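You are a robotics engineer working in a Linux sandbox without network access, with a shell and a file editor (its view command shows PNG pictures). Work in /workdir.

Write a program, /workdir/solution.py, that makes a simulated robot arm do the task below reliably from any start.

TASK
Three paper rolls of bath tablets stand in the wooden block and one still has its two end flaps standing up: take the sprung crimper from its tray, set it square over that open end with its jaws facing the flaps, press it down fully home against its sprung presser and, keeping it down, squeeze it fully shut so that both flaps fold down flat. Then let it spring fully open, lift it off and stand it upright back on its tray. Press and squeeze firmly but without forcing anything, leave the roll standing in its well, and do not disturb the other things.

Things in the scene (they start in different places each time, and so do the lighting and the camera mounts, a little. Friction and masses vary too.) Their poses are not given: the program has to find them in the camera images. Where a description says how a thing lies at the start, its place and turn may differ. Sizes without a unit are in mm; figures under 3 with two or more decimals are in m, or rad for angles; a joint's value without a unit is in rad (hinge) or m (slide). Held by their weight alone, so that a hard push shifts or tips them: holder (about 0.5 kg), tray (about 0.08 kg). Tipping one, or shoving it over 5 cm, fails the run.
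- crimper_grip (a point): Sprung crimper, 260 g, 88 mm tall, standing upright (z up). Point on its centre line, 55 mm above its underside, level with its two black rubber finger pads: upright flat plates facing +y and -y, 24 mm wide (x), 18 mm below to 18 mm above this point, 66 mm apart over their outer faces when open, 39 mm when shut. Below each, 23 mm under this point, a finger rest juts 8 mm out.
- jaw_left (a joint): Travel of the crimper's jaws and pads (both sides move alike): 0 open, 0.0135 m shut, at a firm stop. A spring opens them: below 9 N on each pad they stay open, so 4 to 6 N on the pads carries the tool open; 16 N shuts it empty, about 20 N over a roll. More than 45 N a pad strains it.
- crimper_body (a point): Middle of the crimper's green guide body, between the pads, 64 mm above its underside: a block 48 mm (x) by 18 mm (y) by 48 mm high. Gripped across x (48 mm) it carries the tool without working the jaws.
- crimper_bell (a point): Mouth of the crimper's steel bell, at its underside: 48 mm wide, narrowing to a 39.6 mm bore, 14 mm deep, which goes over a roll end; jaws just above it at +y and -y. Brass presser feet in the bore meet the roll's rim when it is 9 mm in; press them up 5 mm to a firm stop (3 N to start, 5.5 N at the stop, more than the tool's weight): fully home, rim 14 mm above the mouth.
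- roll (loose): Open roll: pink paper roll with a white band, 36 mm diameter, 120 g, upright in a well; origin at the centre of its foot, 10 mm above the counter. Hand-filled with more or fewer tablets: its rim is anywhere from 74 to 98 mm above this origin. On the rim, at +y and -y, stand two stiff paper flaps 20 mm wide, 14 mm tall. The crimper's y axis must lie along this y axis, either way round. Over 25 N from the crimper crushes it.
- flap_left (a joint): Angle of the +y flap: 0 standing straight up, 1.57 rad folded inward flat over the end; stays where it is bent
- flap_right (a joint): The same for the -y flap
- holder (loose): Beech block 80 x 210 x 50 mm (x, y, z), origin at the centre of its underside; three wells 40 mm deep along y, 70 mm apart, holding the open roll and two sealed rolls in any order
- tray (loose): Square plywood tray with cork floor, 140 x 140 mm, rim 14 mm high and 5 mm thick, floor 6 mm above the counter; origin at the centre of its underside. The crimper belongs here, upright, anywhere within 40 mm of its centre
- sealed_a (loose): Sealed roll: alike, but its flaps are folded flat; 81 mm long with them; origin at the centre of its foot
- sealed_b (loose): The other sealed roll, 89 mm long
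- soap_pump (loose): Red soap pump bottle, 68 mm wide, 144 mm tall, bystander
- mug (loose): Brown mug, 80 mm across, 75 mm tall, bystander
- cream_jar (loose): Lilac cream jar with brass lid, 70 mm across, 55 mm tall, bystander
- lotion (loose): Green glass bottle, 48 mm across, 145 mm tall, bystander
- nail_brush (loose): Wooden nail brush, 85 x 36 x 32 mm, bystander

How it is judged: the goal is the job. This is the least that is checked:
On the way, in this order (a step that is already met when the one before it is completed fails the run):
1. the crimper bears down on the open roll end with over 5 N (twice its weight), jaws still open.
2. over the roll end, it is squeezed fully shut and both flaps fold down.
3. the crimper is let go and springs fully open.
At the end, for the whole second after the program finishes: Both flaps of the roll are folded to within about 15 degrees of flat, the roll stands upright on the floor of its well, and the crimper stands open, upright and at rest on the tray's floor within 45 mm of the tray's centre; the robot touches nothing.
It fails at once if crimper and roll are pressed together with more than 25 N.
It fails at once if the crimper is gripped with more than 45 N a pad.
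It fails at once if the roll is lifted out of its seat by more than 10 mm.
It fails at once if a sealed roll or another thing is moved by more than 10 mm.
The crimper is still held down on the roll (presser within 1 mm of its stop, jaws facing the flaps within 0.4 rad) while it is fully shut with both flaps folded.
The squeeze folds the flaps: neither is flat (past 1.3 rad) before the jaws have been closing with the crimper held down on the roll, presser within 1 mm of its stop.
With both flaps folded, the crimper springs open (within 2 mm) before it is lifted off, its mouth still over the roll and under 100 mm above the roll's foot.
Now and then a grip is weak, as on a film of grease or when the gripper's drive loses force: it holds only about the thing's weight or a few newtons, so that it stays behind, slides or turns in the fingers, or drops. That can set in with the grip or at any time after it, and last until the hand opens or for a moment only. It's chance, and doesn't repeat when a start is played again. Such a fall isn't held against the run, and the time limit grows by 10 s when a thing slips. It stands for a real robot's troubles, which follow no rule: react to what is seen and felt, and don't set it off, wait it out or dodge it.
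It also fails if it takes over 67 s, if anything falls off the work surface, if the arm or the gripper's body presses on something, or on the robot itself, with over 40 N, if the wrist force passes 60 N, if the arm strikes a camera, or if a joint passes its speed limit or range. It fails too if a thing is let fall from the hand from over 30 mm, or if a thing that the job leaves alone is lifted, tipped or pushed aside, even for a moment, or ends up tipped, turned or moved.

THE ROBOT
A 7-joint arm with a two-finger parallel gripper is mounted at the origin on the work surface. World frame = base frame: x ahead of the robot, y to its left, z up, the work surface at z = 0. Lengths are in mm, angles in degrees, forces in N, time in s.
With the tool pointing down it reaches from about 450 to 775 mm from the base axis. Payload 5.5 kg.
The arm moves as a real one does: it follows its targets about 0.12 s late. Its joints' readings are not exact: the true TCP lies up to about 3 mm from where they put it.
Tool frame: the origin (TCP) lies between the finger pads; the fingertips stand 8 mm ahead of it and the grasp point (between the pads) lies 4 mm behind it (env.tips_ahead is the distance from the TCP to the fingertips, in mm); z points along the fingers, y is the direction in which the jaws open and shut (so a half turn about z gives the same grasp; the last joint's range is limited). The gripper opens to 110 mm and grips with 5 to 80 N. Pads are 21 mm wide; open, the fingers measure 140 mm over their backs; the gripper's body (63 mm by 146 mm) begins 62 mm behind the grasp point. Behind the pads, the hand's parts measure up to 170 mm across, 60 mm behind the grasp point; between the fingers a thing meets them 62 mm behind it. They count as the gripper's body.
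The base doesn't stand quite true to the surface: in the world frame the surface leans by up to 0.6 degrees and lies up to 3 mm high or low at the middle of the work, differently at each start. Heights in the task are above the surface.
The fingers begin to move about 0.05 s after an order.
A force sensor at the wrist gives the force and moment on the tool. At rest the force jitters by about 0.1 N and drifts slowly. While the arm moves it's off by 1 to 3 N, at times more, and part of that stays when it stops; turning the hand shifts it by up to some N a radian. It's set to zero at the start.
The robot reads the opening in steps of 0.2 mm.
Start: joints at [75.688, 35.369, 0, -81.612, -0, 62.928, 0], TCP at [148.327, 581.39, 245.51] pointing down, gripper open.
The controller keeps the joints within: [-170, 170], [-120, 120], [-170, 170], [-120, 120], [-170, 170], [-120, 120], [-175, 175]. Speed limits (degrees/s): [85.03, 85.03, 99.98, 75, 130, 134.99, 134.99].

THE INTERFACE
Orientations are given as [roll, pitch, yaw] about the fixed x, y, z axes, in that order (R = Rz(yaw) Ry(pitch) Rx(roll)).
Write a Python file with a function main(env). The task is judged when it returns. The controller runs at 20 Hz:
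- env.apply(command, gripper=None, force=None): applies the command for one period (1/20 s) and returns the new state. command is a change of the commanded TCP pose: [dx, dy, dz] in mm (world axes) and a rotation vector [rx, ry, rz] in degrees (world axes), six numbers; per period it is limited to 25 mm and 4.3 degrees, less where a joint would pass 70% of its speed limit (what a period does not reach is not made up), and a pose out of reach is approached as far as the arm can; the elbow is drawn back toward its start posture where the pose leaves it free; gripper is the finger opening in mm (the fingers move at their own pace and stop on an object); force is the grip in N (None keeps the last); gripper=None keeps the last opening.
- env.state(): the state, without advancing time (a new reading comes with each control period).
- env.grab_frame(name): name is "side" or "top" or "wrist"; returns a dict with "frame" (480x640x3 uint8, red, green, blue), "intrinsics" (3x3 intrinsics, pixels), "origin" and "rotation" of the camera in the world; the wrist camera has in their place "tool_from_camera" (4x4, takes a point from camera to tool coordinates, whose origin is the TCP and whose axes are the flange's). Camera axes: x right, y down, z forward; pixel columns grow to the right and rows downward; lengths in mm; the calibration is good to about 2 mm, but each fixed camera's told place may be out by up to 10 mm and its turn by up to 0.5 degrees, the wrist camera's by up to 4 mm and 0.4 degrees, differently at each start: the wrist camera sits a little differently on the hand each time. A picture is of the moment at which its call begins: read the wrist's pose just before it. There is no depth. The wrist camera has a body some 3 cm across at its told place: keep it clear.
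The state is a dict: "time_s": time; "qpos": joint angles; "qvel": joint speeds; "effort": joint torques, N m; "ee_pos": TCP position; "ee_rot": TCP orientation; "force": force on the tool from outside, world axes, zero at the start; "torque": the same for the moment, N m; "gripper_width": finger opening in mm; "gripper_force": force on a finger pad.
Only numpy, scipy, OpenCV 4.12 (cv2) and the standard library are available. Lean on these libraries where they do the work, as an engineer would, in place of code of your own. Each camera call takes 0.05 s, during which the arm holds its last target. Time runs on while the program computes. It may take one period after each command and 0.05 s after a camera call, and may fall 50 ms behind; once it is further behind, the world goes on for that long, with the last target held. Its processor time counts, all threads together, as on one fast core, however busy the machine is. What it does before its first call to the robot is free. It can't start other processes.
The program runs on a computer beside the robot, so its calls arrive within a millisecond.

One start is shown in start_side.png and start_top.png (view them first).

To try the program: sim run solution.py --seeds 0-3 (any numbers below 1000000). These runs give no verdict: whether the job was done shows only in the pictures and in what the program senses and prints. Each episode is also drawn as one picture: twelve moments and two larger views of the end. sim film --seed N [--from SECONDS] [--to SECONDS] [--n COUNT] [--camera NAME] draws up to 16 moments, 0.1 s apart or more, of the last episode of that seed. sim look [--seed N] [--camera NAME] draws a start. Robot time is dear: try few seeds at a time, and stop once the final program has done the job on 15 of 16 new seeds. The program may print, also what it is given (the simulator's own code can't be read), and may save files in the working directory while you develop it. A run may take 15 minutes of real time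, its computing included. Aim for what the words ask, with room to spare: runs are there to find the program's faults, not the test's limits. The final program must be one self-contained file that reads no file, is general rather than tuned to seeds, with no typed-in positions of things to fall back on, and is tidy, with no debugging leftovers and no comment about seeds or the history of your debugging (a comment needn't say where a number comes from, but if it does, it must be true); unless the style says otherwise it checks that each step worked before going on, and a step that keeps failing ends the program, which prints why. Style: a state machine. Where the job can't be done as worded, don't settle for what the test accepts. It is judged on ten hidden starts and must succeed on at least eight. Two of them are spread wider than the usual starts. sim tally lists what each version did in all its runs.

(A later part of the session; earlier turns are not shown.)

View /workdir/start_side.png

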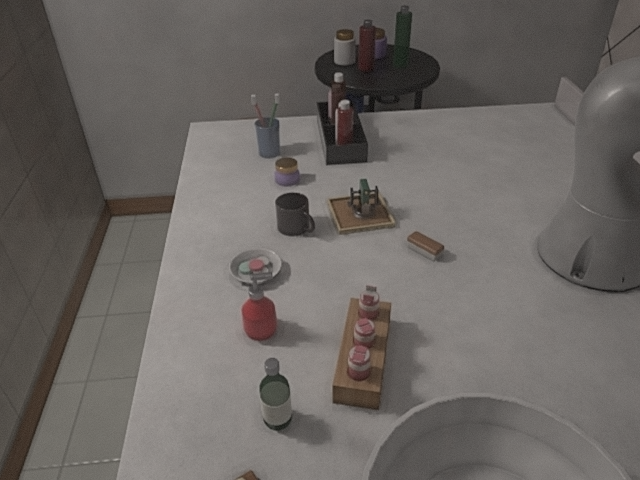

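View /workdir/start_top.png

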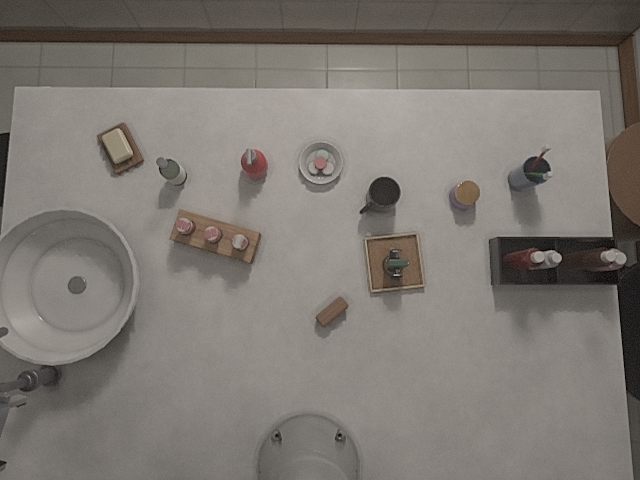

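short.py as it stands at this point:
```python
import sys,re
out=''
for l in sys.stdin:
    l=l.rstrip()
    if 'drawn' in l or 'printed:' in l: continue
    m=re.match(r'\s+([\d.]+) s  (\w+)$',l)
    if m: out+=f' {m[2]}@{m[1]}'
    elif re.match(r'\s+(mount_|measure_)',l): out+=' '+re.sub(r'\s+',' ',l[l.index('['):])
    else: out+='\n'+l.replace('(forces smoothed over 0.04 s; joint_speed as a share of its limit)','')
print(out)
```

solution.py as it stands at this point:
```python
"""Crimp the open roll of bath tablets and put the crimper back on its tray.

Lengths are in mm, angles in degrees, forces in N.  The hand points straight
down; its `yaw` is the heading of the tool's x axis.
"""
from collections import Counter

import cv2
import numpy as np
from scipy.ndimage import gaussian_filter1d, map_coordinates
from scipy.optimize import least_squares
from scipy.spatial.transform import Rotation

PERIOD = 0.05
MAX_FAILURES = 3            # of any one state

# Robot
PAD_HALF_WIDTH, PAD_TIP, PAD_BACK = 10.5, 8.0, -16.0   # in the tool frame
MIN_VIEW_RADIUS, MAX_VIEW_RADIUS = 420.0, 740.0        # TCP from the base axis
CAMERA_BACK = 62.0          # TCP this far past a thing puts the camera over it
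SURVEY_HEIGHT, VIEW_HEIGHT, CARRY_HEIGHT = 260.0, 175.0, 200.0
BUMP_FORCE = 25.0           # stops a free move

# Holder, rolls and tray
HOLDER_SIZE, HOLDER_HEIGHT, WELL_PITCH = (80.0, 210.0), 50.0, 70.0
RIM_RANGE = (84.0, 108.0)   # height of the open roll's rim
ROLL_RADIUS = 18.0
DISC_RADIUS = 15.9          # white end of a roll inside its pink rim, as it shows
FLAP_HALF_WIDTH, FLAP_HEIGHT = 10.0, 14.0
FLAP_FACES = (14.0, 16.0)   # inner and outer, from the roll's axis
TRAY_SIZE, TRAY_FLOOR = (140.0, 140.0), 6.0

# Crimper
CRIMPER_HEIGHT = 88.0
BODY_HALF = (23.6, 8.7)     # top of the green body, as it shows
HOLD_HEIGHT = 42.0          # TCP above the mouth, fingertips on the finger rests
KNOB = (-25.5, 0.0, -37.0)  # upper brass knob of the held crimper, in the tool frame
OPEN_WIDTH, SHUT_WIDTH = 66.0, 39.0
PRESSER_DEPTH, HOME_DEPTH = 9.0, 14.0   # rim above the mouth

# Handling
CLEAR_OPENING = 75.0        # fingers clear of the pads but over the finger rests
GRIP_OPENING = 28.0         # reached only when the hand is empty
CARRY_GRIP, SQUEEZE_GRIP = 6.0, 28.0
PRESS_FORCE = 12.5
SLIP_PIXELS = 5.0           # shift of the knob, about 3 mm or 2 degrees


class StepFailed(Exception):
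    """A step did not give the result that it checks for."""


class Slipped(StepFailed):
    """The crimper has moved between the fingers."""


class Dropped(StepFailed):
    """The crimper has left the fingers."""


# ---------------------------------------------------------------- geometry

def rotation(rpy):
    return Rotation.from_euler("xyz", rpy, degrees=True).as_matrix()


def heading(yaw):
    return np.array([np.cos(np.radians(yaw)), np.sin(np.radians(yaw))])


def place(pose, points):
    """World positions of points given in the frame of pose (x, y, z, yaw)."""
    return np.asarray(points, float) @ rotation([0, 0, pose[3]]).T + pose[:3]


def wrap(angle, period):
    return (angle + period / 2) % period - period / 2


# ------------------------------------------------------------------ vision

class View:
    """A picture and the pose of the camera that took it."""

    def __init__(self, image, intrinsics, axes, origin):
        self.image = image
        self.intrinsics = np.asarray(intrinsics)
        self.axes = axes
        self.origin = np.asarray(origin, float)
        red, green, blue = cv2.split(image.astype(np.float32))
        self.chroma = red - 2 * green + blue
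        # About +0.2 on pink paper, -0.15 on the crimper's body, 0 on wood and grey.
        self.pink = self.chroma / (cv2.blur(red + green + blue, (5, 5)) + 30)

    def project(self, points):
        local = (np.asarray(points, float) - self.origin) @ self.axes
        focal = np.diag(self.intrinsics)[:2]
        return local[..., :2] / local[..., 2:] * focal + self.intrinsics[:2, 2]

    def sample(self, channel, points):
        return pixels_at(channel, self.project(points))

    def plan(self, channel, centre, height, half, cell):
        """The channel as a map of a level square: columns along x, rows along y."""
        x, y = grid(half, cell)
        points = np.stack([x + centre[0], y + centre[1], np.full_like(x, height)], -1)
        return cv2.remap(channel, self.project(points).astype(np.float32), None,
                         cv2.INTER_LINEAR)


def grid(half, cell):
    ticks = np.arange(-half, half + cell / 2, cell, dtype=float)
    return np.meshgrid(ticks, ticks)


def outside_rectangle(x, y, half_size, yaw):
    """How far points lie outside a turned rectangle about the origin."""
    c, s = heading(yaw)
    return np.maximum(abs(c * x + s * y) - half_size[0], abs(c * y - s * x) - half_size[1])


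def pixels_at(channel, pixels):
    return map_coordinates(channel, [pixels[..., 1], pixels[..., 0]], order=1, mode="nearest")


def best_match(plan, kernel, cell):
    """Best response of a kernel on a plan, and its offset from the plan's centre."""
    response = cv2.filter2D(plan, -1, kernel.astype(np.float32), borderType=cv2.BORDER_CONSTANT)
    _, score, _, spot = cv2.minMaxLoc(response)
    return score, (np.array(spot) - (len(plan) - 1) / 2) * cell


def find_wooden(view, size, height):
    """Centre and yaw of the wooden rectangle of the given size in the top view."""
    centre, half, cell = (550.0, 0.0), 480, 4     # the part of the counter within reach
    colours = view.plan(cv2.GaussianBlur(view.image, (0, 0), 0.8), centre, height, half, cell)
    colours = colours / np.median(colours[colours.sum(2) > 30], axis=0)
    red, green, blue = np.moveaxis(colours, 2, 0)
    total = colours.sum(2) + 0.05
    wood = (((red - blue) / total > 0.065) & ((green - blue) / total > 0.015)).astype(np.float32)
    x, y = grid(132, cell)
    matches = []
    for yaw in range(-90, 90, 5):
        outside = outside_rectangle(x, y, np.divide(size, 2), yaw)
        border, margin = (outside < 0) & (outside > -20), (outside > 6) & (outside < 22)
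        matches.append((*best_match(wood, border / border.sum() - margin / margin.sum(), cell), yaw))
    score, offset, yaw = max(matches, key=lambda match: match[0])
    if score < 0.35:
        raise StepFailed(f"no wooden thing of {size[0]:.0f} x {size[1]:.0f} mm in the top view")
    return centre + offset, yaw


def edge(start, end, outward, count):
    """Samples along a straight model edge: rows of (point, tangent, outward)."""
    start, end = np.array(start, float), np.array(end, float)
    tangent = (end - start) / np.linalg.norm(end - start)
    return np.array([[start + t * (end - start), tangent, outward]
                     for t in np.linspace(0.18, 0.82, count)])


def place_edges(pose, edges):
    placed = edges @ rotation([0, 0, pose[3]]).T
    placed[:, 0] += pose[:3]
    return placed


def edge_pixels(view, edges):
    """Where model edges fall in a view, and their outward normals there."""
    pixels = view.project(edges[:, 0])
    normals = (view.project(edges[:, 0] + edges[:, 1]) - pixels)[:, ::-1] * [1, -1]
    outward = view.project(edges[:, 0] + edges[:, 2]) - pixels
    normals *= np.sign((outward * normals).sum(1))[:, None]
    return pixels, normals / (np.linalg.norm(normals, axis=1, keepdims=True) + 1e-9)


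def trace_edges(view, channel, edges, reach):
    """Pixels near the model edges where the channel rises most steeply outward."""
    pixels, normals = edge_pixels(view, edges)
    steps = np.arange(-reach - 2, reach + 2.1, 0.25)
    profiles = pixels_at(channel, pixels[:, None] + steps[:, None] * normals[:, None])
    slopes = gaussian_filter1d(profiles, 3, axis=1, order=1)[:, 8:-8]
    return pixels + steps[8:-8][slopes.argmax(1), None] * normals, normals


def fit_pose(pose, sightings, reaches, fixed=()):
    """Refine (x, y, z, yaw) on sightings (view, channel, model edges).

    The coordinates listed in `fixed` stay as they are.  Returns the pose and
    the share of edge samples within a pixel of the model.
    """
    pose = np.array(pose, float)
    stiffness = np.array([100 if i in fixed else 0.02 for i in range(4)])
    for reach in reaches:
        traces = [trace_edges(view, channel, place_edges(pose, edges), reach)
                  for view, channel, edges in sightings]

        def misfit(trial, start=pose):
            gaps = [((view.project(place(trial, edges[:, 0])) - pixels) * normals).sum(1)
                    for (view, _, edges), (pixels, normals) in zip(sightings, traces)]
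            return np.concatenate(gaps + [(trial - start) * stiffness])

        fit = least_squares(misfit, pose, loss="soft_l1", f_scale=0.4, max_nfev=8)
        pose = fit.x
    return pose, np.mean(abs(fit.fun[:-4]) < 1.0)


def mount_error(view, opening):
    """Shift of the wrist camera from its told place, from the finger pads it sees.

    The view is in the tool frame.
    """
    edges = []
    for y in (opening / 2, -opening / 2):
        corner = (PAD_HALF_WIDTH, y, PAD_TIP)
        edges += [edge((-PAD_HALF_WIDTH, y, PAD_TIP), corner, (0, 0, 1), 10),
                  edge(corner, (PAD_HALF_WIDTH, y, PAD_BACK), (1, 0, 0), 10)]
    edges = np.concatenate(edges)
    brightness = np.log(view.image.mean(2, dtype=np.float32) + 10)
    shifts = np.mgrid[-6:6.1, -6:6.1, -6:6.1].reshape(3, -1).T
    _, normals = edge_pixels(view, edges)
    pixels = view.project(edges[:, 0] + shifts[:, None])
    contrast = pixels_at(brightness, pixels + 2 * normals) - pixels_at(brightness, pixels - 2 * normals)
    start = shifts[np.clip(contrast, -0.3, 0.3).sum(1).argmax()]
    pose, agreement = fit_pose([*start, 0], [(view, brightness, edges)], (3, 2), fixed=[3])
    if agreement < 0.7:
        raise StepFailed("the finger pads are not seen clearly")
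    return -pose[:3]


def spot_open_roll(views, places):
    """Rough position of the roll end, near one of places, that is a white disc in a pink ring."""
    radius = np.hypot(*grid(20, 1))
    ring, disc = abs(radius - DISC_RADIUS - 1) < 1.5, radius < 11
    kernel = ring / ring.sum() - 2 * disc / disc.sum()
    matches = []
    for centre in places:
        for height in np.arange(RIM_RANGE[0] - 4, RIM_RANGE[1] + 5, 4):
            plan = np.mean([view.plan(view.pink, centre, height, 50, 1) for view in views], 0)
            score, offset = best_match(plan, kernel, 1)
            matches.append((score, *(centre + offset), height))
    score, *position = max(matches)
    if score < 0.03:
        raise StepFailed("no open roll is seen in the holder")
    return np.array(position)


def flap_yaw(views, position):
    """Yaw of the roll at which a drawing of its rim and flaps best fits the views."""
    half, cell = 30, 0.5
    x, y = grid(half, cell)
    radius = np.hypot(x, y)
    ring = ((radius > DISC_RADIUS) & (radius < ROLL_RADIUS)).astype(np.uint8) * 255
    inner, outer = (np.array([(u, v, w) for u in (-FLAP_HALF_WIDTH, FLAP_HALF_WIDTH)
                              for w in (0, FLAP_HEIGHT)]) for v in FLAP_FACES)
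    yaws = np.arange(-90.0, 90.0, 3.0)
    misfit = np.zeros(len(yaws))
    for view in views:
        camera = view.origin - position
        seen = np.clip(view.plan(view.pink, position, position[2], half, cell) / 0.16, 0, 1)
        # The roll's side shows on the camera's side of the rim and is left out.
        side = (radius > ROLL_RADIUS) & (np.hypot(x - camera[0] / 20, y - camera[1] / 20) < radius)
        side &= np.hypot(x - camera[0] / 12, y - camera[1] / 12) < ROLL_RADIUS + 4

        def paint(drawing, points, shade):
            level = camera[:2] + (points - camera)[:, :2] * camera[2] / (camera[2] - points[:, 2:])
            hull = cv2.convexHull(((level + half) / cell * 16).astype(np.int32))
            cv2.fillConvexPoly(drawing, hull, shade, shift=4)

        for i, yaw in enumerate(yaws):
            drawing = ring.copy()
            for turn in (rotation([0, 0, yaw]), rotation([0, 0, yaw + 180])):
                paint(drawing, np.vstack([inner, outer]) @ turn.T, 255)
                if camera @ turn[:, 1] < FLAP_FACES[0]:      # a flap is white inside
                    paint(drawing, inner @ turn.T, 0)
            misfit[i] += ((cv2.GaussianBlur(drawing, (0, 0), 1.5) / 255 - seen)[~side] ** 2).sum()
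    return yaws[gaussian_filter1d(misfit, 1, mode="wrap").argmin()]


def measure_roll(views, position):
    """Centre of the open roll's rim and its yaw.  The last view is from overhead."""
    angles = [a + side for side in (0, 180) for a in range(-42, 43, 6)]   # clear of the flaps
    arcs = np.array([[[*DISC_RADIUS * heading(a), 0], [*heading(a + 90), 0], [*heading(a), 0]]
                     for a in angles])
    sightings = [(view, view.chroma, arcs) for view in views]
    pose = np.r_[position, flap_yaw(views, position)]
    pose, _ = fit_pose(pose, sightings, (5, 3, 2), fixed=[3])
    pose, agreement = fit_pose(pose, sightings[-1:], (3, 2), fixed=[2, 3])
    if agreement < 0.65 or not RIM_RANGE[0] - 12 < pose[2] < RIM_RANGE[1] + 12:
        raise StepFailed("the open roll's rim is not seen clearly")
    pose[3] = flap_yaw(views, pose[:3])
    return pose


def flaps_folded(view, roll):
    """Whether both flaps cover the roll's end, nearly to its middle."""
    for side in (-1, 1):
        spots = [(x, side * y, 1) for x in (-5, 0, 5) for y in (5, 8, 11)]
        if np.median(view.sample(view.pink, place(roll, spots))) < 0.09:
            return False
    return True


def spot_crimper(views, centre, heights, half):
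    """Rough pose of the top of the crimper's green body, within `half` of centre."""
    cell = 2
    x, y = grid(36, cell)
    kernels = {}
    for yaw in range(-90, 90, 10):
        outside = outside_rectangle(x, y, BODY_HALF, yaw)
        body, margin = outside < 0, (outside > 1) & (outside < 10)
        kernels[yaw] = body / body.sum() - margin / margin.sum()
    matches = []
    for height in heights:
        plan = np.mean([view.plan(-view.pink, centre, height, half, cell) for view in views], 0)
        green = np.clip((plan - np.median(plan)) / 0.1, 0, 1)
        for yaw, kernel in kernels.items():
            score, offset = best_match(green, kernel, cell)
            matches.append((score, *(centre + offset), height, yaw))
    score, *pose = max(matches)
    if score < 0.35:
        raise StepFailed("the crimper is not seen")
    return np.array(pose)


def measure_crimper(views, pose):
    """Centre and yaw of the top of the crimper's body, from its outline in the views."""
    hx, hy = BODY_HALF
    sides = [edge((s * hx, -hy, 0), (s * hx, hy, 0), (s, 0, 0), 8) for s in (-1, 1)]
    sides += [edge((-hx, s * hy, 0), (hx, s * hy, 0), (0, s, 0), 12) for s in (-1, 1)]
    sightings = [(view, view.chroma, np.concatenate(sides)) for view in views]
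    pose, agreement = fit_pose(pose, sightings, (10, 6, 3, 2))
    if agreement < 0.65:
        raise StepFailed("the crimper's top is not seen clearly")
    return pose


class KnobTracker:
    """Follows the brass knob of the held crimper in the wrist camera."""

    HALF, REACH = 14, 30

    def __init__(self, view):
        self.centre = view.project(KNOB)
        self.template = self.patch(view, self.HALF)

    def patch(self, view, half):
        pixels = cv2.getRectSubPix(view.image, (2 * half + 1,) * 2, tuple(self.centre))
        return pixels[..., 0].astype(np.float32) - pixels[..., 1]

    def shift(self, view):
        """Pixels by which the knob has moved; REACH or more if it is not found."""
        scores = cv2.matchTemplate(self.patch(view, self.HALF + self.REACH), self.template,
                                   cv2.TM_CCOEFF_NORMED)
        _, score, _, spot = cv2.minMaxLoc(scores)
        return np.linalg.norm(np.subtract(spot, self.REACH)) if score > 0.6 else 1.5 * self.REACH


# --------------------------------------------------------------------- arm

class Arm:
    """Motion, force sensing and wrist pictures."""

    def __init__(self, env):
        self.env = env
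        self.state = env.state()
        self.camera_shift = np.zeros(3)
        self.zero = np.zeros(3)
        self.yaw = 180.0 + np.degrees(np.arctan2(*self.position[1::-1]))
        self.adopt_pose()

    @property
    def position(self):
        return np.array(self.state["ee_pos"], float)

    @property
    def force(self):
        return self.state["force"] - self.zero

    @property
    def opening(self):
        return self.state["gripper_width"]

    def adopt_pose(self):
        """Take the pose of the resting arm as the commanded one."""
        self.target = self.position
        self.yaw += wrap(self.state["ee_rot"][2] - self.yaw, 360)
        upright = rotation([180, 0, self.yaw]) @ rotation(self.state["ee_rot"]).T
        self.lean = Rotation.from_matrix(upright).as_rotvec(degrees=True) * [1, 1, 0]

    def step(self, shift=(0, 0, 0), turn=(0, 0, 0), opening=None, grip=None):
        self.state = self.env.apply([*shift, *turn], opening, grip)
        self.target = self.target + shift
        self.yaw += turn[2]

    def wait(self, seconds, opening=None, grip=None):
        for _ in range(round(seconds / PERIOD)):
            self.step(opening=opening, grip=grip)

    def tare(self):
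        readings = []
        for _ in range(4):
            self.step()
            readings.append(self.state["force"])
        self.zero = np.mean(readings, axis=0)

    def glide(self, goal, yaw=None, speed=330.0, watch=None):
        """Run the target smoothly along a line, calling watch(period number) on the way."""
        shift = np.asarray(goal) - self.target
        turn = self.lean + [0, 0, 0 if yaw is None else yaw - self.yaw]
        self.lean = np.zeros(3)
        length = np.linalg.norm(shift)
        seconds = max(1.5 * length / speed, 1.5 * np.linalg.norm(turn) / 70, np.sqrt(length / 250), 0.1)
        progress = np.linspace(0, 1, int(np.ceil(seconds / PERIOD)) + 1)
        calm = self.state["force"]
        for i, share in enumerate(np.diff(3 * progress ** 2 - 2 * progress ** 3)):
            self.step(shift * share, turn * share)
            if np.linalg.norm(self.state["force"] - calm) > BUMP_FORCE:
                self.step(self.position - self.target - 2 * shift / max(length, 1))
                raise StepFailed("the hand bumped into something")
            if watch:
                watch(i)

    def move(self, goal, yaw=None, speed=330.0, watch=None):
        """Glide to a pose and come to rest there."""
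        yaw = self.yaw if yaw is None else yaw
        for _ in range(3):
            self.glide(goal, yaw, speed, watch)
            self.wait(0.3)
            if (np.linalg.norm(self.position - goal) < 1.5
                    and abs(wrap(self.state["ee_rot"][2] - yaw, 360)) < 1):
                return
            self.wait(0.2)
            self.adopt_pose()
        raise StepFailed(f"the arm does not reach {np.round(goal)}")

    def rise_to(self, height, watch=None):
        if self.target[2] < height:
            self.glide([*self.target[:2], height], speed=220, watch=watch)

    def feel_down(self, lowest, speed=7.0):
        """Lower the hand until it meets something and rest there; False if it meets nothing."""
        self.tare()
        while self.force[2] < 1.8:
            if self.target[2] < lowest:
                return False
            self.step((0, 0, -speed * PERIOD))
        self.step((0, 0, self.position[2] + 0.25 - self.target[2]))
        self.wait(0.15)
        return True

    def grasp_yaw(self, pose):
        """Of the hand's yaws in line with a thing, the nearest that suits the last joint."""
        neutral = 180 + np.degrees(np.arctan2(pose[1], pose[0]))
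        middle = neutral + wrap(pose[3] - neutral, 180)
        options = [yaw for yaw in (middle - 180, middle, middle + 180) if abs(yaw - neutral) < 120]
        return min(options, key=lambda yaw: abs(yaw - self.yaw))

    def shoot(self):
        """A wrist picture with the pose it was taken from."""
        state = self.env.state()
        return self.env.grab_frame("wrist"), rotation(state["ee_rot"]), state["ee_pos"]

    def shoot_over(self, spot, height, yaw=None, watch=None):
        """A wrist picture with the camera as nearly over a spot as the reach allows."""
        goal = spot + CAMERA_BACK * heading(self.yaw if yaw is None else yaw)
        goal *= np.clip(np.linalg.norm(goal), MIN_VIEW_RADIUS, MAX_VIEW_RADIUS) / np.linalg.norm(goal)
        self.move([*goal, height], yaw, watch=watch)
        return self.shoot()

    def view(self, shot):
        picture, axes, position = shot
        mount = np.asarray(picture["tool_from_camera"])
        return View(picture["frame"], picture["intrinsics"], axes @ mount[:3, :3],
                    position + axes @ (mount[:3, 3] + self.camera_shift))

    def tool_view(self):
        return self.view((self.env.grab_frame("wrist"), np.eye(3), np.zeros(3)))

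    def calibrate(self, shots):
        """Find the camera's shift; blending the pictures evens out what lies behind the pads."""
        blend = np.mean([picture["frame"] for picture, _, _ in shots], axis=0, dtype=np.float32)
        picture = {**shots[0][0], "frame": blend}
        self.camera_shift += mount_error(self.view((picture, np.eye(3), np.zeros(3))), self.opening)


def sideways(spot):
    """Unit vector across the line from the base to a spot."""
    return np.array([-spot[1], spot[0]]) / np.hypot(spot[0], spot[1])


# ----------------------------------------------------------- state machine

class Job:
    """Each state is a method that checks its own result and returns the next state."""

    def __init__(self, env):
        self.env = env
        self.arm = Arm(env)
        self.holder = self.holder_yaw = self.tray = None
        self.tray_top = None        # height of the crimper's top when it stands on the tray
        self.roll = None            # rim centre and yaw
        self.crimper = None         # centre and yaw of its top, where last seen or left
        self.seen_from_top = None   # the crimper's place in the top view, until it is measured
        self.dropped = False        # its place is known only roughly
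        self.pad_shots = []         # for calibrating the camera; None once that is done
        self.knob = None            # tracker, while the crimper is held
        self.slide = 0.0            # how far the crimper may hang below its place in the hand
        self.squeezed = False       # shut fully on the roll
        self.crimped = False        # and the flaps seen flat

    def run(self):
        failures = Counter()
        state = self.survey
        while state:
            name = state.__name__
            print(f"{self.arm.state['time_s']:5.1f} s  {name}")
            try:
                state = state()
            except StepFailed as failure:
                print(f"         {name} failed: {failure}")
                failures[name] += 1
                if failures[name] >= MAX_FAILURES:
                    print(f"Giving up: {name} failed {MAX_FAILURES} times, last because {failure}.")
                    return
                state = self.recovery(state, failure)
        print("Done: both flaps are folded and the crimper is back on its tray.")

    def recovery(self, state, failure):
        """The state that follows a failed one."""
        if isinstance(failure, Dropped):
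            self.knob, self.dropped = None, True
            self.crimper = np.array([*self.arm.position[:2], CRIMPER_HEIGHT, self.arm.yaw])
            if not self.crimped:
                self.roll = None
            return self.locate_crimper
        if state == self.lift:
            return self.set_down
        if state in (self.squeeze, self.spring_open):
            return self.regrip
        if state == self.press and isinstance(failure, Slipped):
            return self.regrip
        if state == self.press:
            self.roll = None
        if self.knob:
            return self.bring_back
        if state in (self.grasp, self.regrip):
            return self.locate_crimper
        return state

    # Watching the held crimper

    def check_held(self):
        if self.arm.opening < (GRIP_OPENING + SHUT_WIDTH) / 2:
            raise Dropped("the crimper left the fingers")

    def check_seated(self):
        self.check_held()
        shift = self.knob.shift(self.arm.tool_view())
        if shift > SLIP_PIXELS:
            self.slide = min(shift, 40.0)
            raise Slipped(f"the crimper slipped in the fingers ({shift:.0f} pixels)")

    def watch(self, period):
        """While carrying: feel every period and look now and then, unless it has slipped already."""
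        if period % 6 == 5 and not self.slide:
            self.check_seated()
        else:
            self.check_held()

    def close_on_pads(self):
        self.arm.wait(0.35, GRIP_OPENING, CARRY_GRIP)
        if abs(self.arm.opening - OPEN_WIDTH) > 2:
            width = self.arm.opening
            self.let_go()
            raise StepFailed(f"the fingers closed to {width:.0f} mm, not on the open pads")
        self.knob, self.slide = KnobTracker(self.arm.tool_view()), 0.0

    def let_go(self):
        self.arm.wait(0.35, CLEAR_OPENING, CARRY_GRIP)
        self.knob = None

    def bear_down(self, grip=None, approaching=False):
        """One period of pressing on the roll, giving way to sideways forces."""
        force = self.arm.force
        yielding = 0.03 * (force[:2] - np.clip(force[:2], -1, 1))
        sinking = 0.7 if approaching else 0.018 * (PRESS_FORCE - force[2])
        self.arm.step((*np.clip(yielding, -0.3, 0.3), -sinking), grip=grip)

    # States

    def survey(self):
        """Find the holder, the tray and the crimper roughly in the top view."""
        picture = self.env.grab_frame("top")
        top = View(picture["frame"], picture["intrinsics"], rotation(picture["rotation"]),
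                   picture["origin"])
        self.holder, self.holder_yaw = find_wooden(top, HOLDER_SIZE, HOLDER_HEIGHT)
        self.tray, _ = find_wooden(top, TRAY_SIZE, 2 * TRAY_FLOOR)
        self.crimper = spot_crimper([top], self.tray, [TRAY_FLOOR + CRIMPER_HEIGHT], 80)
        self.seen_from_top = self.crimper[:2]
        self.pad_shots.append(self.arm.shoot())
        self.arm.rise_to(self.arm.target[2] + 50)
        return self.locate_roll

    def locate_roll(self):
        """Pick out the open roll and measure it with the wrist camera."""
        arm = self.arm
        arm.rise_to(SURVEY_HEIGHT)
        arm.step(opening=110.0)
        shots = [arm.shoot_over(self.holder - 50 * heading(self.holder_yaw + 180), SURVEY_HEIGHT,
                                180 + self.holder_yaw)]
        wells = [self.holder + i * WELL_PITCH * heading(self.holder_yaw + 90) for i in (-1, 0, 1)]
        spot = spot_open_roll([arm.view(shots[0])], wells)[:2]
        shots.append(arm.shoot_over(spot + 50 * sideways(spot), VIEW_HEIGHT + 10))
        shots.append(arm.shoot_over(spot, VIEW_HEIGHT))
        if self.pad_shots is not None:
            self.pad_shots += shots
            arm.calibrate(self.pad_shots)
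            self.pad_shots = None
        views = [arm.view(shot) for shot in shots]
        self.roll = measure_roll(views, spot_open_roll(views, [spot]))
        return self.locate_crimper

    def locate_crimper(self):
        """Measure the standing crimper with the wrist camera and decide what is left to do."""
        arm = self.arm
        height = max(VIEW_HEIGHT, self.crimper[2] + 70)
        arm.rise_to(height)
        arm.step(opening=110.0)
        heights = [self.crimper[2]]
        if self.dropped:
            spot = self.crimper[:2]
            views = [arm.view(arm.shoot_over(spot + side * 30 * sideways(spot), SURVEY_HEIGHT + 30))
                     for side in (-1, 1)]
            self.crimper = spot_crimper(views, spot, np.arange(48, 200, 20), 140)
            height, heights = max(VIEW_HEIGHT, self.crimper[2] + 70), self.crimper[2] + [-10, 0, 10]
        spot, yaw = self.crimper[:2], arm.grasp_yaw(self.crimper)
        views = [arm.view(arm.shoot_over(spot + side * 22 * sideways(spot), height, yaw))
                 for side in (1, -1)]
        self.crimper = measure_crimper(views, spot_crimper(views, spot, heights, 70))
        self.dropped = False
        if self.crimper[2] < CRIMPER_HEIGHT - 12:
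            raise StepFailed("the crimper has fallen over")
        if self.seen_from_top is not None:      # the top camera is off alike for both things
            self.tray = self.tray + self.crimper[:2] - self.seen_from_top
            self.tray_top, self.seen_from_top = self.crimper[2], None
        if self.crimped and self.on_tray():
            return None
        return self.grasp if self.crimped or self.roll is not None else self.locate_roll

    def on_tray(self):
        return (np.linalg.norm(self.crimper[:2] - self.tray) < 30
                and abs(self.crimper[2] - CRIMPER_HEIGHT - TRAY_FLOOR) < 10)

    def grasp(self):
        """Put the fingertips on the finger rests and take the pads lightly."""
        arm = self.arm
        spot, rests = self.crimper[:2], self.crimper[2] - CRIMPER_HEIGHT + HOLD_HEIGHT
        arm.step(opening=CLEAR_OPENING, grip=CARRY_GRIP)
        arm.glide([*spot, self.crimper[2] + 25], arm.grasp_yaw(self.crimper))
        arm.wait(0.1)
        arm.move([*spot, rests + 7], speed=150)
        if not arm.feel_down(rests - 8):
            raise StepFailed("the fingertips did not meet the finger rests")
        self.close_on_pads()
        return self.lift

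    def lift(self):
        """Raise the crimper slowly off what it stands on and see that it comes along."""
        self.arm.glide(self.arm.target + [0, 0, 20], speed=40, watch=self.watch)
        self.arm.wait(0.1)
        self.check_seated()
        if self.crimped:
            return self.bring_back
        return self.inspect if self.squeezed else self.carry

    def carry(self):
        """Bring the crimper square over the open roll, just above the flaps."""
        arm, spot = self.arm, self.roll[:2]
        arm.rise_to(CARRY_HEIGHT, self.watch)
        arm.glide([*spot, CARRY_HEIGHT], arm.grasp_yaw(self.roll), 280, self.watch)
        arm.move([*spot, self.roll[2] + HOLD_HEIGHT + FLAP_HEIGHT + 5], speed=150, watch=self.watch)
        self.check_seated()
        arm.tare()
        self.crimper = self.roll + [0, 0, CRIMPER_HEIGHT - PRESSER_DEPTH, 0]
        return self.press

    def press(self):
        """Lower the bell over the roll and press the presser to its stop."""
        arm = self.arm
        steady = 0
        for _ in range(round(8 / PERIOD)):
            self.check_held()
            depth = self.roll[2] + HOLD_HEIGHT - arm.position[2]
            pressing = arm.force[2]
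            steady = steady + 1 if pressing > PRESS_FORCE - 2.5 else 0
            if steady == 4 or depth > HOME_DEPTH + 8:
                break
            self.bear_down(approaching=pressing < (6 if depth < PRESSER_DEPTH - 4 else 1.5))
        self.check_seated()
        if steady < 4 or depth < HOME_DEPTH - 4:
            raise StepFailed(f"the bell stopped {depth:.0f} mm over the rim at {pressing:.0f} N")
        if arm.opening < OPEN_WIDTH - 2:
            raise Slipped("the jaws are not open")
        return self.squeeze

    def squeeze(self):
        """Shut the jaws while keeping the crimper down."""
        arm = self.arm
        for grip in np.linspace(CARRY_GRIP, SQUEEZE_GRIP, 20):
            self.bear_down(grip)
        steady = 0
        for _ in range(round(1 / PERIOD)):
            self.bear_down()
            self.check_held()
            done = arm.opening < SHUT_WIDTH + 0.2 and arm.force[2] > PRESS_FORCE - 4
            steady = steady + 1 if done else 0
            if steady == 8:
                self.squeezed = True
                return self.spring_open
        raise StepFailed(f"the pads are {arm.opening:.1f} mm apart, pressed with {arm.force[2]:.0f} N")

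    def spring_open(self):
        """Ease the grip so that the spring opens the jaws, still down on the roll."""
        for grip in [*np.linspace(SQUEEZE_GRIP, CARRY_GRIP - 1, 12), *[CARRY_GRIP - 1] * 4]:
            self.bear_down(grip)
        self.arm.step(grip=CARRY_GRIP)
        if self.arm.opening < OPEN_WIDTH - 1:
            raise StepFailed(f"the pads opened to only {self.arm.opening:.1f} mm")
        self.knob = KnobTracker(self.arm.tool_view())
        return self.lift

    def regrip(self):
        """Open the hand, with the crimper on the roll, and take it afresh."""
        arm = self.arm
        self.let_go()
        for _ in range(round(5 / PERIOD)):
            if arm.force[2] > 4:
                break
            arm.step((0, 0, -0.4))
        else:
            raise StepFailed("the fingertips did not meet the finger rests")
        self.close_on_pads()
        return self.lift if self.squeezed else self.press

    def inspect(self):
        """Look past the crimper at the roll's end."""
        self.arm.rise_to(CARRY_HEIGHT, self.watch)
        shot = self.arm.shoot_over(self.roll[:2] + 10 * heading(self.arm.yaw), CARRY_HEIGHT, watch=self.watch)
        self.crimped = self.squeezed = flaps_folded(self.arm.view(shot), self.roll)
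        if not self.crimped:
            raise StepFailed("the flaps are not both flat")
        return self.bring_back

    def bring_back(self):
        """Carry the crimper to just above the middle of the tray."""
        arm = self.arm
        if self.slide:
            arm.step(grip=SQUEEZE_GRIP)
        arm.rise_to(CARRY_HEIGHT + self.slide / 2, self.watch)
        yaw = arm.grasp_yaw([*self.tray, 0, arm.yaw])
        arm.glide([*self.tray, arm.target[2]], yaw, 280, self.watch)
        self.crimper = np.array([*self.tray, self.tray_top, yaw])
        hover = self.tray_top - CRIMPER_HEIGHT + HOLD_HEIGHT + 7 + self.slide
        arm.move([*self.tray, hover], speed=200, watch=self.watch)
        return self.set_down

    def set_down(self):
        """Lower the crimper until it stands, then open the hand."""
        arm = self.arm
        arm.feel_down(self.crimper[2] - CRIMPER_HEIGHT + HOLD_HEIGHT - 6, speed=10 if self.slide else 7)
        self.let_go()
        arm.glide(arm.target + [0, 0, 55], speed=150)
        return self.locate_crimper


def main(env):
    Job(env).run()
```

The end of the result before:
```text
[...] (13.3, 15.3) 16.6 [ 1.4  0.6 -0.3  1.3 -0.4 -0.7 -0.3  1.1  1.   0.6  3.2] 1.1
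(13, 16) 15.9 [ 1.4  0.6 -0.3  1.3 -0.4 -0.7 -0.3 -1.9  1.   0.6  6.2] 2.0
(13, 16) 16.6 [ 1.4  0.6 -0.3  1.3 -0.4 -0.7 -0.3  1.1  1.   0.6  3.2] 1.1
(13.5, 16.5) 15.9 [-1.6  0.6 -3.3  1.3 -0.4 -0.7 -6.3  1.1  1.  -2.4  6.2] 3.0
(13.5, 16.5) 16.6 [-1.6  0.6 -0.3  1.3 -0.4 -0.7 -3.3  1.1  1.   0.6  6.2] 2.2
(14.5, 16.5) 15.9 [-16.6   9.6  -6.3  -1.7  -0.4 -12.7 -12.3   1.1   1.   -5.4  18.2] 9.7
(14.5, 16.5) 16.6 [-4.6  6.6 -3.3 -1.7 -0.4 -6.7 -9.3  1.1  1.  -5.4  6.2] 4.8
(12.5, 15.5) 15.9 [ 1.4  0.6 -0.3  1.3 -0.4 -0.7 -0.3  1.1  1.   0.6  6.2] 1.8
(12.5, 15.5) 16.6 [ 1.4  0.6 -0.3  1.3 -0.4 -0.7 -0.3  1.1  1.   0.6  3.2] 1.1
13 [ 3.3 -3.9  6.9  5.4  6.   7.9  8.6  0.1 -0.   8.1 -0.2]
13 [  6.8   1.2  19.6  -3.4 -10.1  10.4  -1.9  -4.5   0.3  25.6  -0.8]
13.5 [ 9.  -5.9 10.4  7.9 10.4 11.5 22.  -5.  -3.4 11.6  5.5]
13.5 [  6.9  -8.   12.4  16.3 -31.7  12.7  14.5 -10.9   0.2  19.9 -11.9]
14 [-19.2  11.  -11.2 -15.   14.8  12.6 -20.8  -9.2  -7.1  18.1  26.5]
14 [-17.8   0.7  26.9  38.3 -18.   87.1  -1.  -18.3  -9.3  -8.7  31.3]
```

```bash
cd /workdir; python3 - <<'E'
s=open('solution.py').read()
def rep(a,b):
    global s
    assert s.count(a)==1,a
    s=s.replace(a,b)
rep('''ROLL_RADIUS = 18.0
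DISC_RADIUS = 15.9          # white end of a roll inside its pink rim, as it shows
''','''RIM_RADII = (16.6, 18.0)    # pink ring around the roll's white end
DISC_RADIUS = 15.9          # where the ring's blurred inner edge shows
''')
rep("FLAP_FACES = (14.0, 16.0)","FLAP_FACES = (13.0, 15.5)")
rep("((radius > DISC_RADIUS) & (radius < ROLL_RADIUS))","((radius > RIM_RADII[0]) & (radius < RIM_RADII[1]))")
rep('''        side = (radius > ROLL_RADIUS) & (np.hypot(x - camera[0] / 20, y - camera[1] / 20) < radius)
        side &= np.hypot(x - camera[0] / 12, y - camera[1] / 12) < ROLL_RADIUS + 4
''','''        side = (radius > RIM_RADII[1]) & (np.hypot(x - camera[0] / 20, y - camera[1] / 20) < radius)
        side &= np.hypot(x - camera[0] / 12, y - camera[1] / 12) < RIM_RADII[1] + 4
''')
a=s.index('    def recovery(');b=s.index('    # Watching the held')
s=s[:a]+'''    def recovery(self, state, failure):
        """The state that follows a failed one."""
        slipped = isinstance(failure, Slipped)
        if isinstance(failure, Dropped):
            self.knob, self.dropped = None, True
            self.crimper = np.array([*self.arm.position[:2], CRIMPER_HEIGHT, self.arm.yaw])
            if not self.squeezed:
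                self.roll = None        # the fall may have shifted the holder
            return self.locate_crimper
        if state == self.lift:
            return self.set_down
        if state == self.hover and slipped:
            return self.hover           # the roll is the nearest thing to rest it on
        if state in (self.squeeze, self.spring_open) or (state == self.press and slipped):
            return self.regrip
        if state == self.inspect and not self.squeezed:
            return self.carry
        if state == self.press:
            self.roll = None
        if self.knob:
            return self.bring_back
        if state in (self.grasp, self.regrip, self.set_down):
            return self.locate_crimper
        return state

'''+s[b:]
a=s.index('    def carry(');b=s.index('    def squeeze(')
s=s[:a]+'''    def carry(self):
        """Bring the crimper square over the open roll, high above the other things."""
        arm = self.arm
        arm.rise_to(CARRY_HEIGHT, self.watch)
        arm.glide([*self.roll[:2], CARRY_HEIGHT], arm.grasp_yaw(self.roll), 280, self.watch)
        self.check_held()
        return self.hover

    def hover(self):
        """Come to rest with the mouth just above the flaps and zero the force there."""
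        arm = self.arm
        height = min(arm.target[2], self.roll[2] + HOLD_HEIGHT + FLAP_HEIGHT + 5 + self.slide)
        arm.move([*self.roll[:2], height], speed=150, watch=self.watch)
        arm.tare()
        self.crimper = self.roll + [0, 0, CRIMPER_HEIGHT - PRESSER_DEPTH, 0]
        return self.press

    def press(self):
        """Lower the bell over the roll until it touches, then press the presser to its stop."""
        arm = self.arm
        touching = steady = 0
        for _ in range(round(10 / PERIOD)):
            self.check_held()
            depth = self.roll[2] + HOLD_HEIGHT - arm.position[2]
            pressing = arm.force[2]
            touching = touching + 1 if pressing > 1.5 else 0
            steady = steady + 1 if pressing > PRESS_FORCE - 2.5 else 0
            if steady == 4 or depth > HOME_DEPTH + 8:
                break
            if touching % 20 == 10:
                self.check_seated()
            self.bear_down(approaching=not touching)
        self.check_seated()
        if steady < 4 or depth < HOME_DEPTH - 5:
            raise StepFailed(f"the bell stopped {depth:.0f} mm over the rim at {pressing:.0f} N")
        if arm.opening < OPEN_WIDTH - 2:
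            raise Slipped("the jaws are not open")
        return self.squeeze

'''+s[b:]
rep("for _ in range(round(5 / PERIOD)):","for _ in range(round(6 / PERIOD)):")
a=s.index('    def inspect(');b=s.index('    def set_down(')
s=s[:a]+'''    def inspect(self):
        """Look past the crimper at the roll's end."""
        arm = self.arm
        arm.rise_to(CARRY_HEIGHT, self.watch)
        yaw = arm.grasp_yaw(self.roll)
        spot = self.roll[:2] + 10 * heading(yaw)
        if np.linalg.norm(spot + CAMERA_BACK * heading(yaw)) < MIN_VIEW_RADIUS - 10:
            spot = spot - 65 * sideways(spot)       # or the bell would hide it
        shot = arm.shoot_over(spot, CARRY_HEIGHT, yaw, self.watch)
        self.crimped = self.squeezed = flaps_folded(arm.view(shot), self.roll)
        if not self.crimped:
            raise StepFailed("the flaps are not both flat")
        return self.bring_back

    def bring_back(self):
        """Carry the crimper to just above the middle of the tray, more tightly if it has slipped."""
        arm = self.arm
        if self.slide:
            arm.step(grip=SQUEEZE_GRIP)
        yaw = arm.grasp_yaw([*self.tray, 0, arm.yaw])
        if np.linalg.norm(arm.target[:2] - self.tray) > 45:
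            arm.rise_to(CARRY_HEIGHT + self.slide / 2, self.watch)
            arm.glide([*self.tray, arm.target[2]], yaw, 280, self.watch)
        self.crimper = np.array([*self.tray, self.tray_top, yaw])
        hover = self.tray_top - CRIMPER_HEIGHT + HOLD_HEIGHT + 7 + self.slide
        arm.move([*self.tray, hover], yaw, 200, self.watch)
        return self.set_down

'''+s[b:]
open('solution.py','w').write(s)
E
for s in $(seq 100 139); do sim look --seed $s --camera top; done > looks.txt
cat > t5.py <<'E'
import re,pickle,glob,numpy as np,cv2
src=open('solution.py').read()
src=src.replace("    if score < ","    SC.append(round(float(score),2))\n    if score < ").replace("    if agreement < ","    SC.append(round(float(agreement),2))\n    if agreement < ")
src=src.replace("        if np.median(view.sample(view.pink, place(roll, spots)))","        SC.append(round(float(np.median(view.sample(view.pink, place(roll, spots)))),2))\n        if np.median(view.sample(view.pink, place(roll, spots)))")
SC=[];exec(src)
np.set_printoptions(precision=1,suppress=True,linewidth=200)
f=pickle.load(open(glob.glob('d/start*')[0],'rb'))['top'];ims=[]
for l in open('looks.txt'):
    im=cv2.imread(l.split()[-1]);v=View(im[...,::-1].copy(),f['intrinsics'],rotation(f['rotation']),f['origin']);SC.clear()
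    try:
        h=find_wooden(v,HOLDER_SIZE,50);t=find_wooden(v,TRAY_SIZE,12);c=spot_crimper([v],t[0],[94],80);print(*h,*t,c[:2]-t[0],c[3],SC,im.mean().round())
    except StepFailed as e: print(e,SC)
rng=np.random.default_rng(0)
for gain in ((1,1,1),(.5,.5,.5),(1.3,1.2,1.0),(.9,1,.9),(1,.92,1.05)):
  A=[];P=[]
  for fn in sorted(glob.glob('d/r_179*')+glob.glob('d/r_180*')+glob.glob('d/r_181*')):
    S,F=pickle.load(open(fn,'rb'));SC.clear()
    for x in F: x['frame']=np.clip(x['frame']*np.array(gain)+(rng.normal(0,2,(480,640,1)) if gain[0]<1 else 0),0,255).astype(np.uint8)
    try:
        x=F[0];v=View(x['frame'],x['intrinsics'],rotation(x['rotation']),x['origin'])
        h=find_wooden(v,HOLDER_SIZE,50);t=find_wooden(v,TRAY_SIZE,12);c=spot_crimper([v],t[0],[94],80)
        W=F[1:5];T=np.array(W[0]['tool_from_camera']);e=mount_error(View(np.mean([w['frame'] for w in W],0,dtype=np.float32),W[0]['intrinsics'],T[:3,:3],T[:3,3]),W[-1]['st']['gripper_width'])
        def wv(x):
            R=rotation(x['st']['ee_rot']);return View(x['frame'],x['intrinsics'],R@T[:3,:3],x['st']['ee_pos']+R@(T[:3,3]+e))
        V=[wv(x) for x in F[2:5]];sp=spot_open_roll(V[:1],[h[0]+i*70*heading(h[1]+90) for i in(-1,0,1)])
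        roll=measure_roll(V,spot_open_roll(V,[sp[:2]]));flaps_folded(V[2],roll)
        C=[wv(x) for x in F[5:7]];c=measure_crimper(C,spot_crimper(C,c[:2],[94],70))
        shut=[s for s in S if s['gripper_width']<39.2]
        x=[x for x in F if x['st']['time_s']>shut[-1]['time_s'] and np.abs(x['st']['qvel']).max()<1.5 and x['st']['ee_pos'][2]>190][0];flaps_folded(wv(x),roll)
        A.append(list(SC));P.append(np.r_[roll,c])
    except StepFailed as e: print(fn,e,SC);P.append(np.full(8,np.nan))
  if gain==(1,1,1):P0=np.array(P)
  A=[a for a in A if len(a)==12]
  print(gain,len(A),np.min(A,0).tolist(),'open flaps max',np.max(A,0)[7],np.nanmax(abs(P-P0),0))
print('holder tray crimperTop pads spot1 spot3 rim open spotC crimp fold fold')
E
python3 t5.py
```

```text
[502. 148.] -10 [ 526. -212.] -20 [ 0. -8.] -70.0 [0.82, 0.79, 0.6] 122.0
[502.  12.] 5 [ 450. -200.] -85 [10. -6.] -60.0 [0.79, 0.74, 0.68] 123.0
[582. 180.] -5 [ 450. -108.] -10 [-4.  2.] -80.0 [0.91, 0.82, 0.65] 113.0
[502. 160.] 10 [ 410. -284.] -70 [ 2. -4.] -40.0 [0.78, 0.82, 0.75] 118.0
[614.  40.] 0 [ 630. -260.] -20 [-2. 10.] -20.0 [0.97, 0.88, 0.73] 118.0
[626.  28.] 10 [ 598. -200.] -90 [2. 4.] 40.0 [0.9, 0.81, 0.69] 117.0
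[506. 116.] -20 [ 602. -172.] -90 [-10.  -2.] -30.0 [0.87, 0.83, 0.72] 113.0
[626. 136.] -10 [ 442. -152.] -80 [-6.  6.] 10.0 [0.86, 0.75, 0.72] 122.0
[466.  68.] 5 [ 614. -216.] -5 [-10.  16.] -10.0 [0.87, 0.83, 0.69] 120.0
[422. 232.] 0 [ 382. -164.] -5 [-4.  0.] -60.0 [0.91, 0.83, 0.69] 122.0
[478. 164.] -10 [ 610. -204.] -90 [-6.  2.] 60.0 [0.9, 0.87, 0.57] 121.0
[466. 132.] 10 [ 510. -284.] -85 [  2. -12.] -60.0 [0.9, 0.76, 0.74] 122.0
[542. 128.] 15 [ 422. -184.] -20 [-2. -8.] 70.0 [0.91, 0.82, 0.76] 125.0
[554. 136.] 5 [ 422. -232.] -85 [4. 8.] -80.0 [0.74, 0.77, 0.61] 117.0
[498.  80.] -20 [ 490. -168.] -75 [ 2. -2.] 60.0 [0.93, 0.77, 0.7] 114.0
[626. 228.] -10 [ 398. -320.] -70 [-12.   0.] 60.0 [0.85, 0.73, 0.72] 110.0
[558.  36.] -10 [ 374. -348.] -70 [ 6. -2.] 50.0 [0.73, 0.85, 0.6] 127.0
[482.  76.] -5 [ 422. -244.] -5 [0. 0.] 80.0 [0.89, 0.88, 0.75] 122.0
[510. 180.] 10 [486. -84.] -15 [ -8. -10.] -60.0 [0.83, 0.75, 0.73] 133.0
[618. 156.] 15 [ 418. -312.] -15 [  4. -12.] -40.0 [0.86, 0.81, 0.73] 126.0
[582.  84.] 0 [ 650. -276.] -85 [2. 4.] -40.0 [0.94, 0.89, 0.71] 127.0
[446.  -4.] 5 [ 442. -232.] -85 [-4. 10.] 20.0 [0.86, 0.84, 0.67] 111.0
[686. 168.] 5 [ 454. -256.] -15 [8. 0.] -40.0 [0.58, 0.8, 0.53] 111.0
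[638. 148.] -10 [ 450. -284.] -15 [ 10. -10.] 50.0 [0.78, 0.81, 0.71] 113.0
[606. 128.] -15 [ 574. -148.] -75 [-6. 12.] -40.0 [0.91, 0.83, 0.76] 113.0
[610. 156.] 10 [ 626. -256.] -15 [ 2. 12.] 60.0 [0.68, 0.75, 0.58] 119.0
[622.  -4.] -15 [ 502. -216.] -70 [ 8. -2.] -40.0 [0.91, 0.83, 0.77] 110.0
[450. 104.] -10 [ 394. -280.] -70 [-6.  4.] 40.0 [0.9, 0.87, 0.64] 114.0
[498.  32.] -5 [ 446. -192.] -5 [-16.   4.] 20.0 [0.88, 0.73, 0.65] 122.0
[622. 172.] 15 [ 406. -368.] -75 [ 6. -6.] -40.0 [0.86, 0.84, 0.67] 122.0
[534.  76.] 10 [ 354. -256.] -5 [2. 6.] 10.0 [0.83, 0.81, 0.66] 118.0
[522. 196.] 10 [ 534. -216.] -15 [-18.   4.] -20.0 [0.9, 0.78, 0.71] 111.0
[678. 176.] 20 [ 494. -192.] -70 [12. -4.] -10.0 [0.7, 0.73, 0.68] 104.0
[506.  76.] 10 [ 634. -176.] -85 [ 2. -6.] 30.0 [0.65, 0.81, 0.67] 129.0
[486. 112.] -5 [ 470. -108.] -75 [ 8. -2.] 70.0 [0.84, 0.75, 0.6] 129.0
[622. 192.] -15 [ 534. -348.] -70 [-4.  2.] -20.0 [0.8, 0.81, 0.67] 124.0
[546. 136.] -15 [ 378. -376.] -5 [ 2. -6.] 0.0 [0.85, 0.76, 0.67] 133.0
[422.   4.] 15 [ 402. -284.] -85 [ 2. -2.] -50.0 [0.85, 0.72, 0.75] 125.0
[510.  16.] -10 [ 554. -268.] -70 [-8. -8.] 60.0 [0.7, 0.73, 0.51] 130.0
[642. 124.] -15 [ 542. -344.] -20 [0. 0.] 10.0 [0.76, 0.79, 0.7] 127.0
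(1, 1, 1) 11 [0.8, 0.73, 0.56, 1.0, 0.05, 0.05, 1.0, 0.0, 0.77, 0.82, 0.13, 0.13] open flaps max 0.01 [0. 0. 0. 0. 0. 0. 0. 0.]
(0.5, 0.5, 0.5) 11 [0.77, 0.74, 0.52, 1.0, 0.04, 0.05, 1.0, 0.0, 0.7, 0.76, 0.12, 0.13] open flaps max 0.01 [0.1 0.2 0.7 0.  0.1 0.1 0.8 0.7]
d/r_17998827.pkl the crimper's top is not seen clearly [0.92, 0.83, 0.8, 1.0, 0.09, 0.09, 1.0, -0.01, 0.89, 0.61]
d/r_18060026.pkl the crimper's top is not seen clearly [0.88, 0.79, 0.76, 1.0, 0.09, 0.1, 1.0, -0.02, 0.9, 0.62]
d/r_18115610.pkl the crimper's top is not seen clearly [0.88, 0.79, 0.77, 1.0, 0.09, 0.1, 1.0, -0.01, 0.88, 0.6]
d/r_18118867.pkl the crimper's top is not seen clearly [0.82, 0.77, 0.72, 1.0, 0.08, 0.08, 1.0, -0.02, 0.87, 0.64]
(1.3, 1.2, 1.0) 7 [0.82, 0.74, 0.66, 1.0, 0.08, 0.09, 1.0, -0.02, 0.88, 0.65, 0.13, 0.11] open flaps max -0.01 [0.1 0.2 3.2 0.  0.3 0.1 1.9 1. ]
d/r_17993542.pkl the crimper's top is not seen clearly [0.85, 0.8, 0.61, 1.0, 0.13, 0.13, 1.0, -0.06, 0.9, 0.62]
d/r_18056026.pkl the open roll's rim is not seen clearly [0.93, 0.75, 0.75, 1.0, 0.12, 0.13, 0.33]
d/r_18059105.pkl the crimper's top is not seen clearly [0.85, 0.78, 0.75, 1.0, 0.12, 0.12, 1.0, -0.06, 0.89, 0.6]
d/r_18060026.pkl the crimper's top is not seen clearly [0.88, 0.8, 0.74, 1.0, 0.13, 0.13, 1.0, -0.06, 0.89, 0.57]
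d/r_18115610.pkl the crimper's top is not seen clearly [0.88, 0.79, 0.73, 1.0, 0.13, 0.13, 1.0, -0.06, 0.86, 0.44]
d/r_18117670.pkl the crimper's top is not seen clearly [0.95, 0.76, 0.65, 1.0, 0.13, 0.13, 1.0, -0.06, 0.86, 0.46]
(0.9, 1, 0.9) 4 [0.85, 0.73, 0.61, 1.0, 0.12, 0.13, 1.0, -0.06, 0.88, 0.65, 0.09, 0.09] open flaps max -0.06 [ 0.3  0.2  3.  12.   0.9  1.1  2.   2. ]
d/r_17986830.pkl no open roll is seen in the holder [0.93, 0.81, 0.68, 1.0, -0.02]
d/r_17993542.pkl no open roll is seen in the holder [0.84, 0.8, 0.53, 1.0, -0.02]
d/r_17998827.pkl no open roll is seen in the holder [0.93, 0.85, 0.71, 1.0, -0.02]
d/r_18056026.pkl no open roll is seen in the holder [0.93, 0.75, 0.63, 1.0, -0.02]
d/r_18059105.pkl no open roll is seen in the holder [0.86, 0.79, 0.67, 1.0, -0.02]
d/r_18060026.pkl no open roll is seen in the holder [0.88, 0.8, 0.61, 1.0, -0.01]
d/r_18060068.pkl no open roll is seen in the holder [0.82, 0.8, 0.5, 1.0, -0.01]
d/r_18113673.pkl no open roll is seen in the holder [0.88, 0.73, 0.6, 1.0, -0.02]
d/r_18115610.pkl no open roll is seen in the holder [0.88, 0.79, 0.62, 1.0, -0.01]
d/r_18117670.pkl no open roll is seen in the holder [0.95, 0.77, 0.59, 1.0, -0.01]
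d/r_18118867.pkl no open roll is seen in the holder [0.84, 0.76, 0.61, 1.0, -0.02]
Traceback (most recent call last):
  File "/workdir/t5.py", line 34, in <module>
    print(gain,len(A),np.min(A,0).tolist(),'open flaps max',np.max(A,0)[7],np.nanmax(abs(P-P0),0))
                      ~~~~~~^^^^^
ValueError: zero-size array to reduction operation minimum which has no identity
```

```bash
cd /workdir; python3 - <<'E'
s=open('solution.py').read()
def rep(a,b):
    global s
    assert s.count(a)==1,a
    s=s.replace(a,b)
rep('''        red, green, blue = cv2.split(image.astype(np.float32))
''','''        # Most of any picture is grey counter, which gives the colour of the light.
        sample = image[::8, ::8].reshape(-1, 3) + 1.0
        light = np.median(sample / sample.mean(1, keepdims=True), axis=0)
        red, green, blue = (channel / np.float32(gain) for channel, gain in zip(cv2.split(image), light))
''')
rep("if score < 0.03:","if score < 0.025:")
rep("spots))) < 0.09","spots))) < 0.075")
rep('''    if agreement < 0.65:
        raise StepFailed("the crimper's''','''    if agreement < 0.55:
        raise StepFailed("the crimper's''')
open('solution.py','w').write(s)
E
python3 t5.py | awk 'NR>40 || NR%8==0'; cat solution.py rec.part > dev.py; sim run dev.py --seeds 122,130,137,136 | python3 short.py
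```

```text
[626. 136.] -10 [ 442. -152.] -80 [-6.  6.] 10.0 [0.86, 0.75, 0.69] 122.0
[626. 228.] -10 [ 398. -320.] -70 [-12.   0.] 60.0 [0.85, 0.73, 0.68] 110.0
[638. 148.] -10 [ 450. -284.] -15 [ 10. -10.] 50.0 [0.78, 0.81, 0.69] 113.0
[522. 196.] 10 [ 534. -216.] -15 [-18.   4.] -20.0 [0.9, 0.78, 0.66] 111.0
[642. 124.] -15 [ 542. -344.] -20 [0. 0.] 10.0 [0.76, 0.79, 0.68] 127.0
(1, 1, 1) 11 [0.8, 0.73, 0.54, 1.0, 0.04, 0.05, 1.0, -0.01, 0.74, 0.78, 0.12, 0.13] open flaps max 0.01 [0. 0. 0. 0. 0. 0. 0. 0.]
(0.5, 0.5, 0.5) 11 [0.77, 0.74, 0.49, 1.0, 0.04, 0.04, 0.93, -0.01, 0.68, 0.68, 0.11, 0.12] open flaps max 0.01 [0.1 0.2 1.1 0.  0.1 0.1 0.6 0.9]
(1.3, 1.2, 1.0) 11 [0.82, 0.74, 0.55, 1.0, 0.05, 0.05, 1.0, -0.01, 0.75, 0.71, 0.12, 0.12] open flaps max 0.01 [0.2 0.1 1.9 0.  0.1 0.1 0.3 0.3]
(0.9, 1, 0.9) 11 [0.78, 0.73, 0.53, 1.0, 0.05, 0.05, 0.97, -0.01, 0.74, 0.71, 0.12, 0.13] open flaps max 0.01 [0.1 0.2 0.4 0.  0.2 0.1 0.5 0.5]
(1, 0.92, 1.05) 11 [0.82, 0.73, 0.53, 1.0, 0.04, 0.05, 0.97, -0.01, 0.74, 0.72, 0.12, 0.13] open flaps max 0.01 [0.1 0.1 0.2 0.  0.1 0.1 0.5 0.7]
holder tray crimperTop pads spot1 spot3 rim open spotC crimp fold fold

seed 122: ran (36.96 s, 0.26 s of it while the program computed)
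  peaks : {'wrist_N': 11.62, 'joint_speed': 0.55} survey@0.0 locate_roll@0.7 [-1.9 0.8 -2.4] [677.6 85.1 88.1 6. ] locate_crimper@5.9 [ 445.7 -261.8 92.7 -38.1] grasp@8.8 lift@12.4 carry@13.4 hover@17.2 press@18.3 squeeze@22.2 spring_open@23.6 lift@24.5 inspect@25.5 bring_back@27.1 set_down@31.1 locate_crimper@33.4 [ 433.8 -264.2 92.1 5.9]
    Done: both flaps are folded and the crimper is back on its tray.
    log d/r_18661615.pkl
seed 130: ran (35.7 s, 0.25 s of it while the program computed)
  peaks : {'wrist_N': 12.58, 'joint_speed': 0.46} survey@0.0 locate_roll@0.7 [-2.4 3.8 -0.7] [550.4 92.2 89.7 9. ] locate_crimper@5.8 [ 381.2 -235.6 93.6 17.2] grasp@8.7 lift@12.2 carry@13.2 hover@16.6 press@17.7 squeeze@21.4 spring_open@22.9 lift@23.7 inspect@24.7 bring_back@26.2 set_down@29.9 locate_crimper@32.2 [ 379.2 -240. 93.4 9.2]
    Done: both flaps are folded and the crimper is back on its tray.
    log d/r_18652857.pkl
seed 137: ran (34.48 s, 0.33 s of it while the program computed)
  peaks : {'wrist_N': 12.49, 'joint_speed': 0.42} survey@0.0 locate_roll@0.7 [ 3.1 1.6 -0.4] [442.2 -1.7 91.8 9. ] locate_crimper@5.8 [ 415.6 -297.8 91.2 -48.2] grasp@8.4 lift@11.9 carry@12.9 hover@15.9 press@16.9 squeeze@20.7 spring_open@22.2 lift@23.0 inspect@24.0 bring_back@25.7 set_down@28.7 locate_crimper@30.9 [ 419.9 -294.4 91.2 9.1]
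    Done: both flaps are folded and the crimper is back on its tray.
    log d/r_18650518.pkl
seed 136: ran (38.7 s, 0.25 s of it while the program computed)
  peaks : {'wrist_N': 12.21, 'joint_speed': 0.49} survey@0.0 locate_roll@0.7 [ 0.6 -3. -2. ] [530.2 135.3 90.7 -6. ] locate_crimper@5.6 [ 357.4 -382.6 89.4 -0.6] grasp@9.3 lift@12.8 carry@13.8 hover@18.4 press@19.4 squeeze@23.2 spring_open@24.7 lift@25.6 inspect@26.6 bring_back@28.1 set_down@33.0 locate_crimper@35.2 [ 353.5 -379.2 90.2 -6.1]
    Done: both flaps are folded and the crimper is back on its tray.
    log d/r_18664359.pkl
4 run
```

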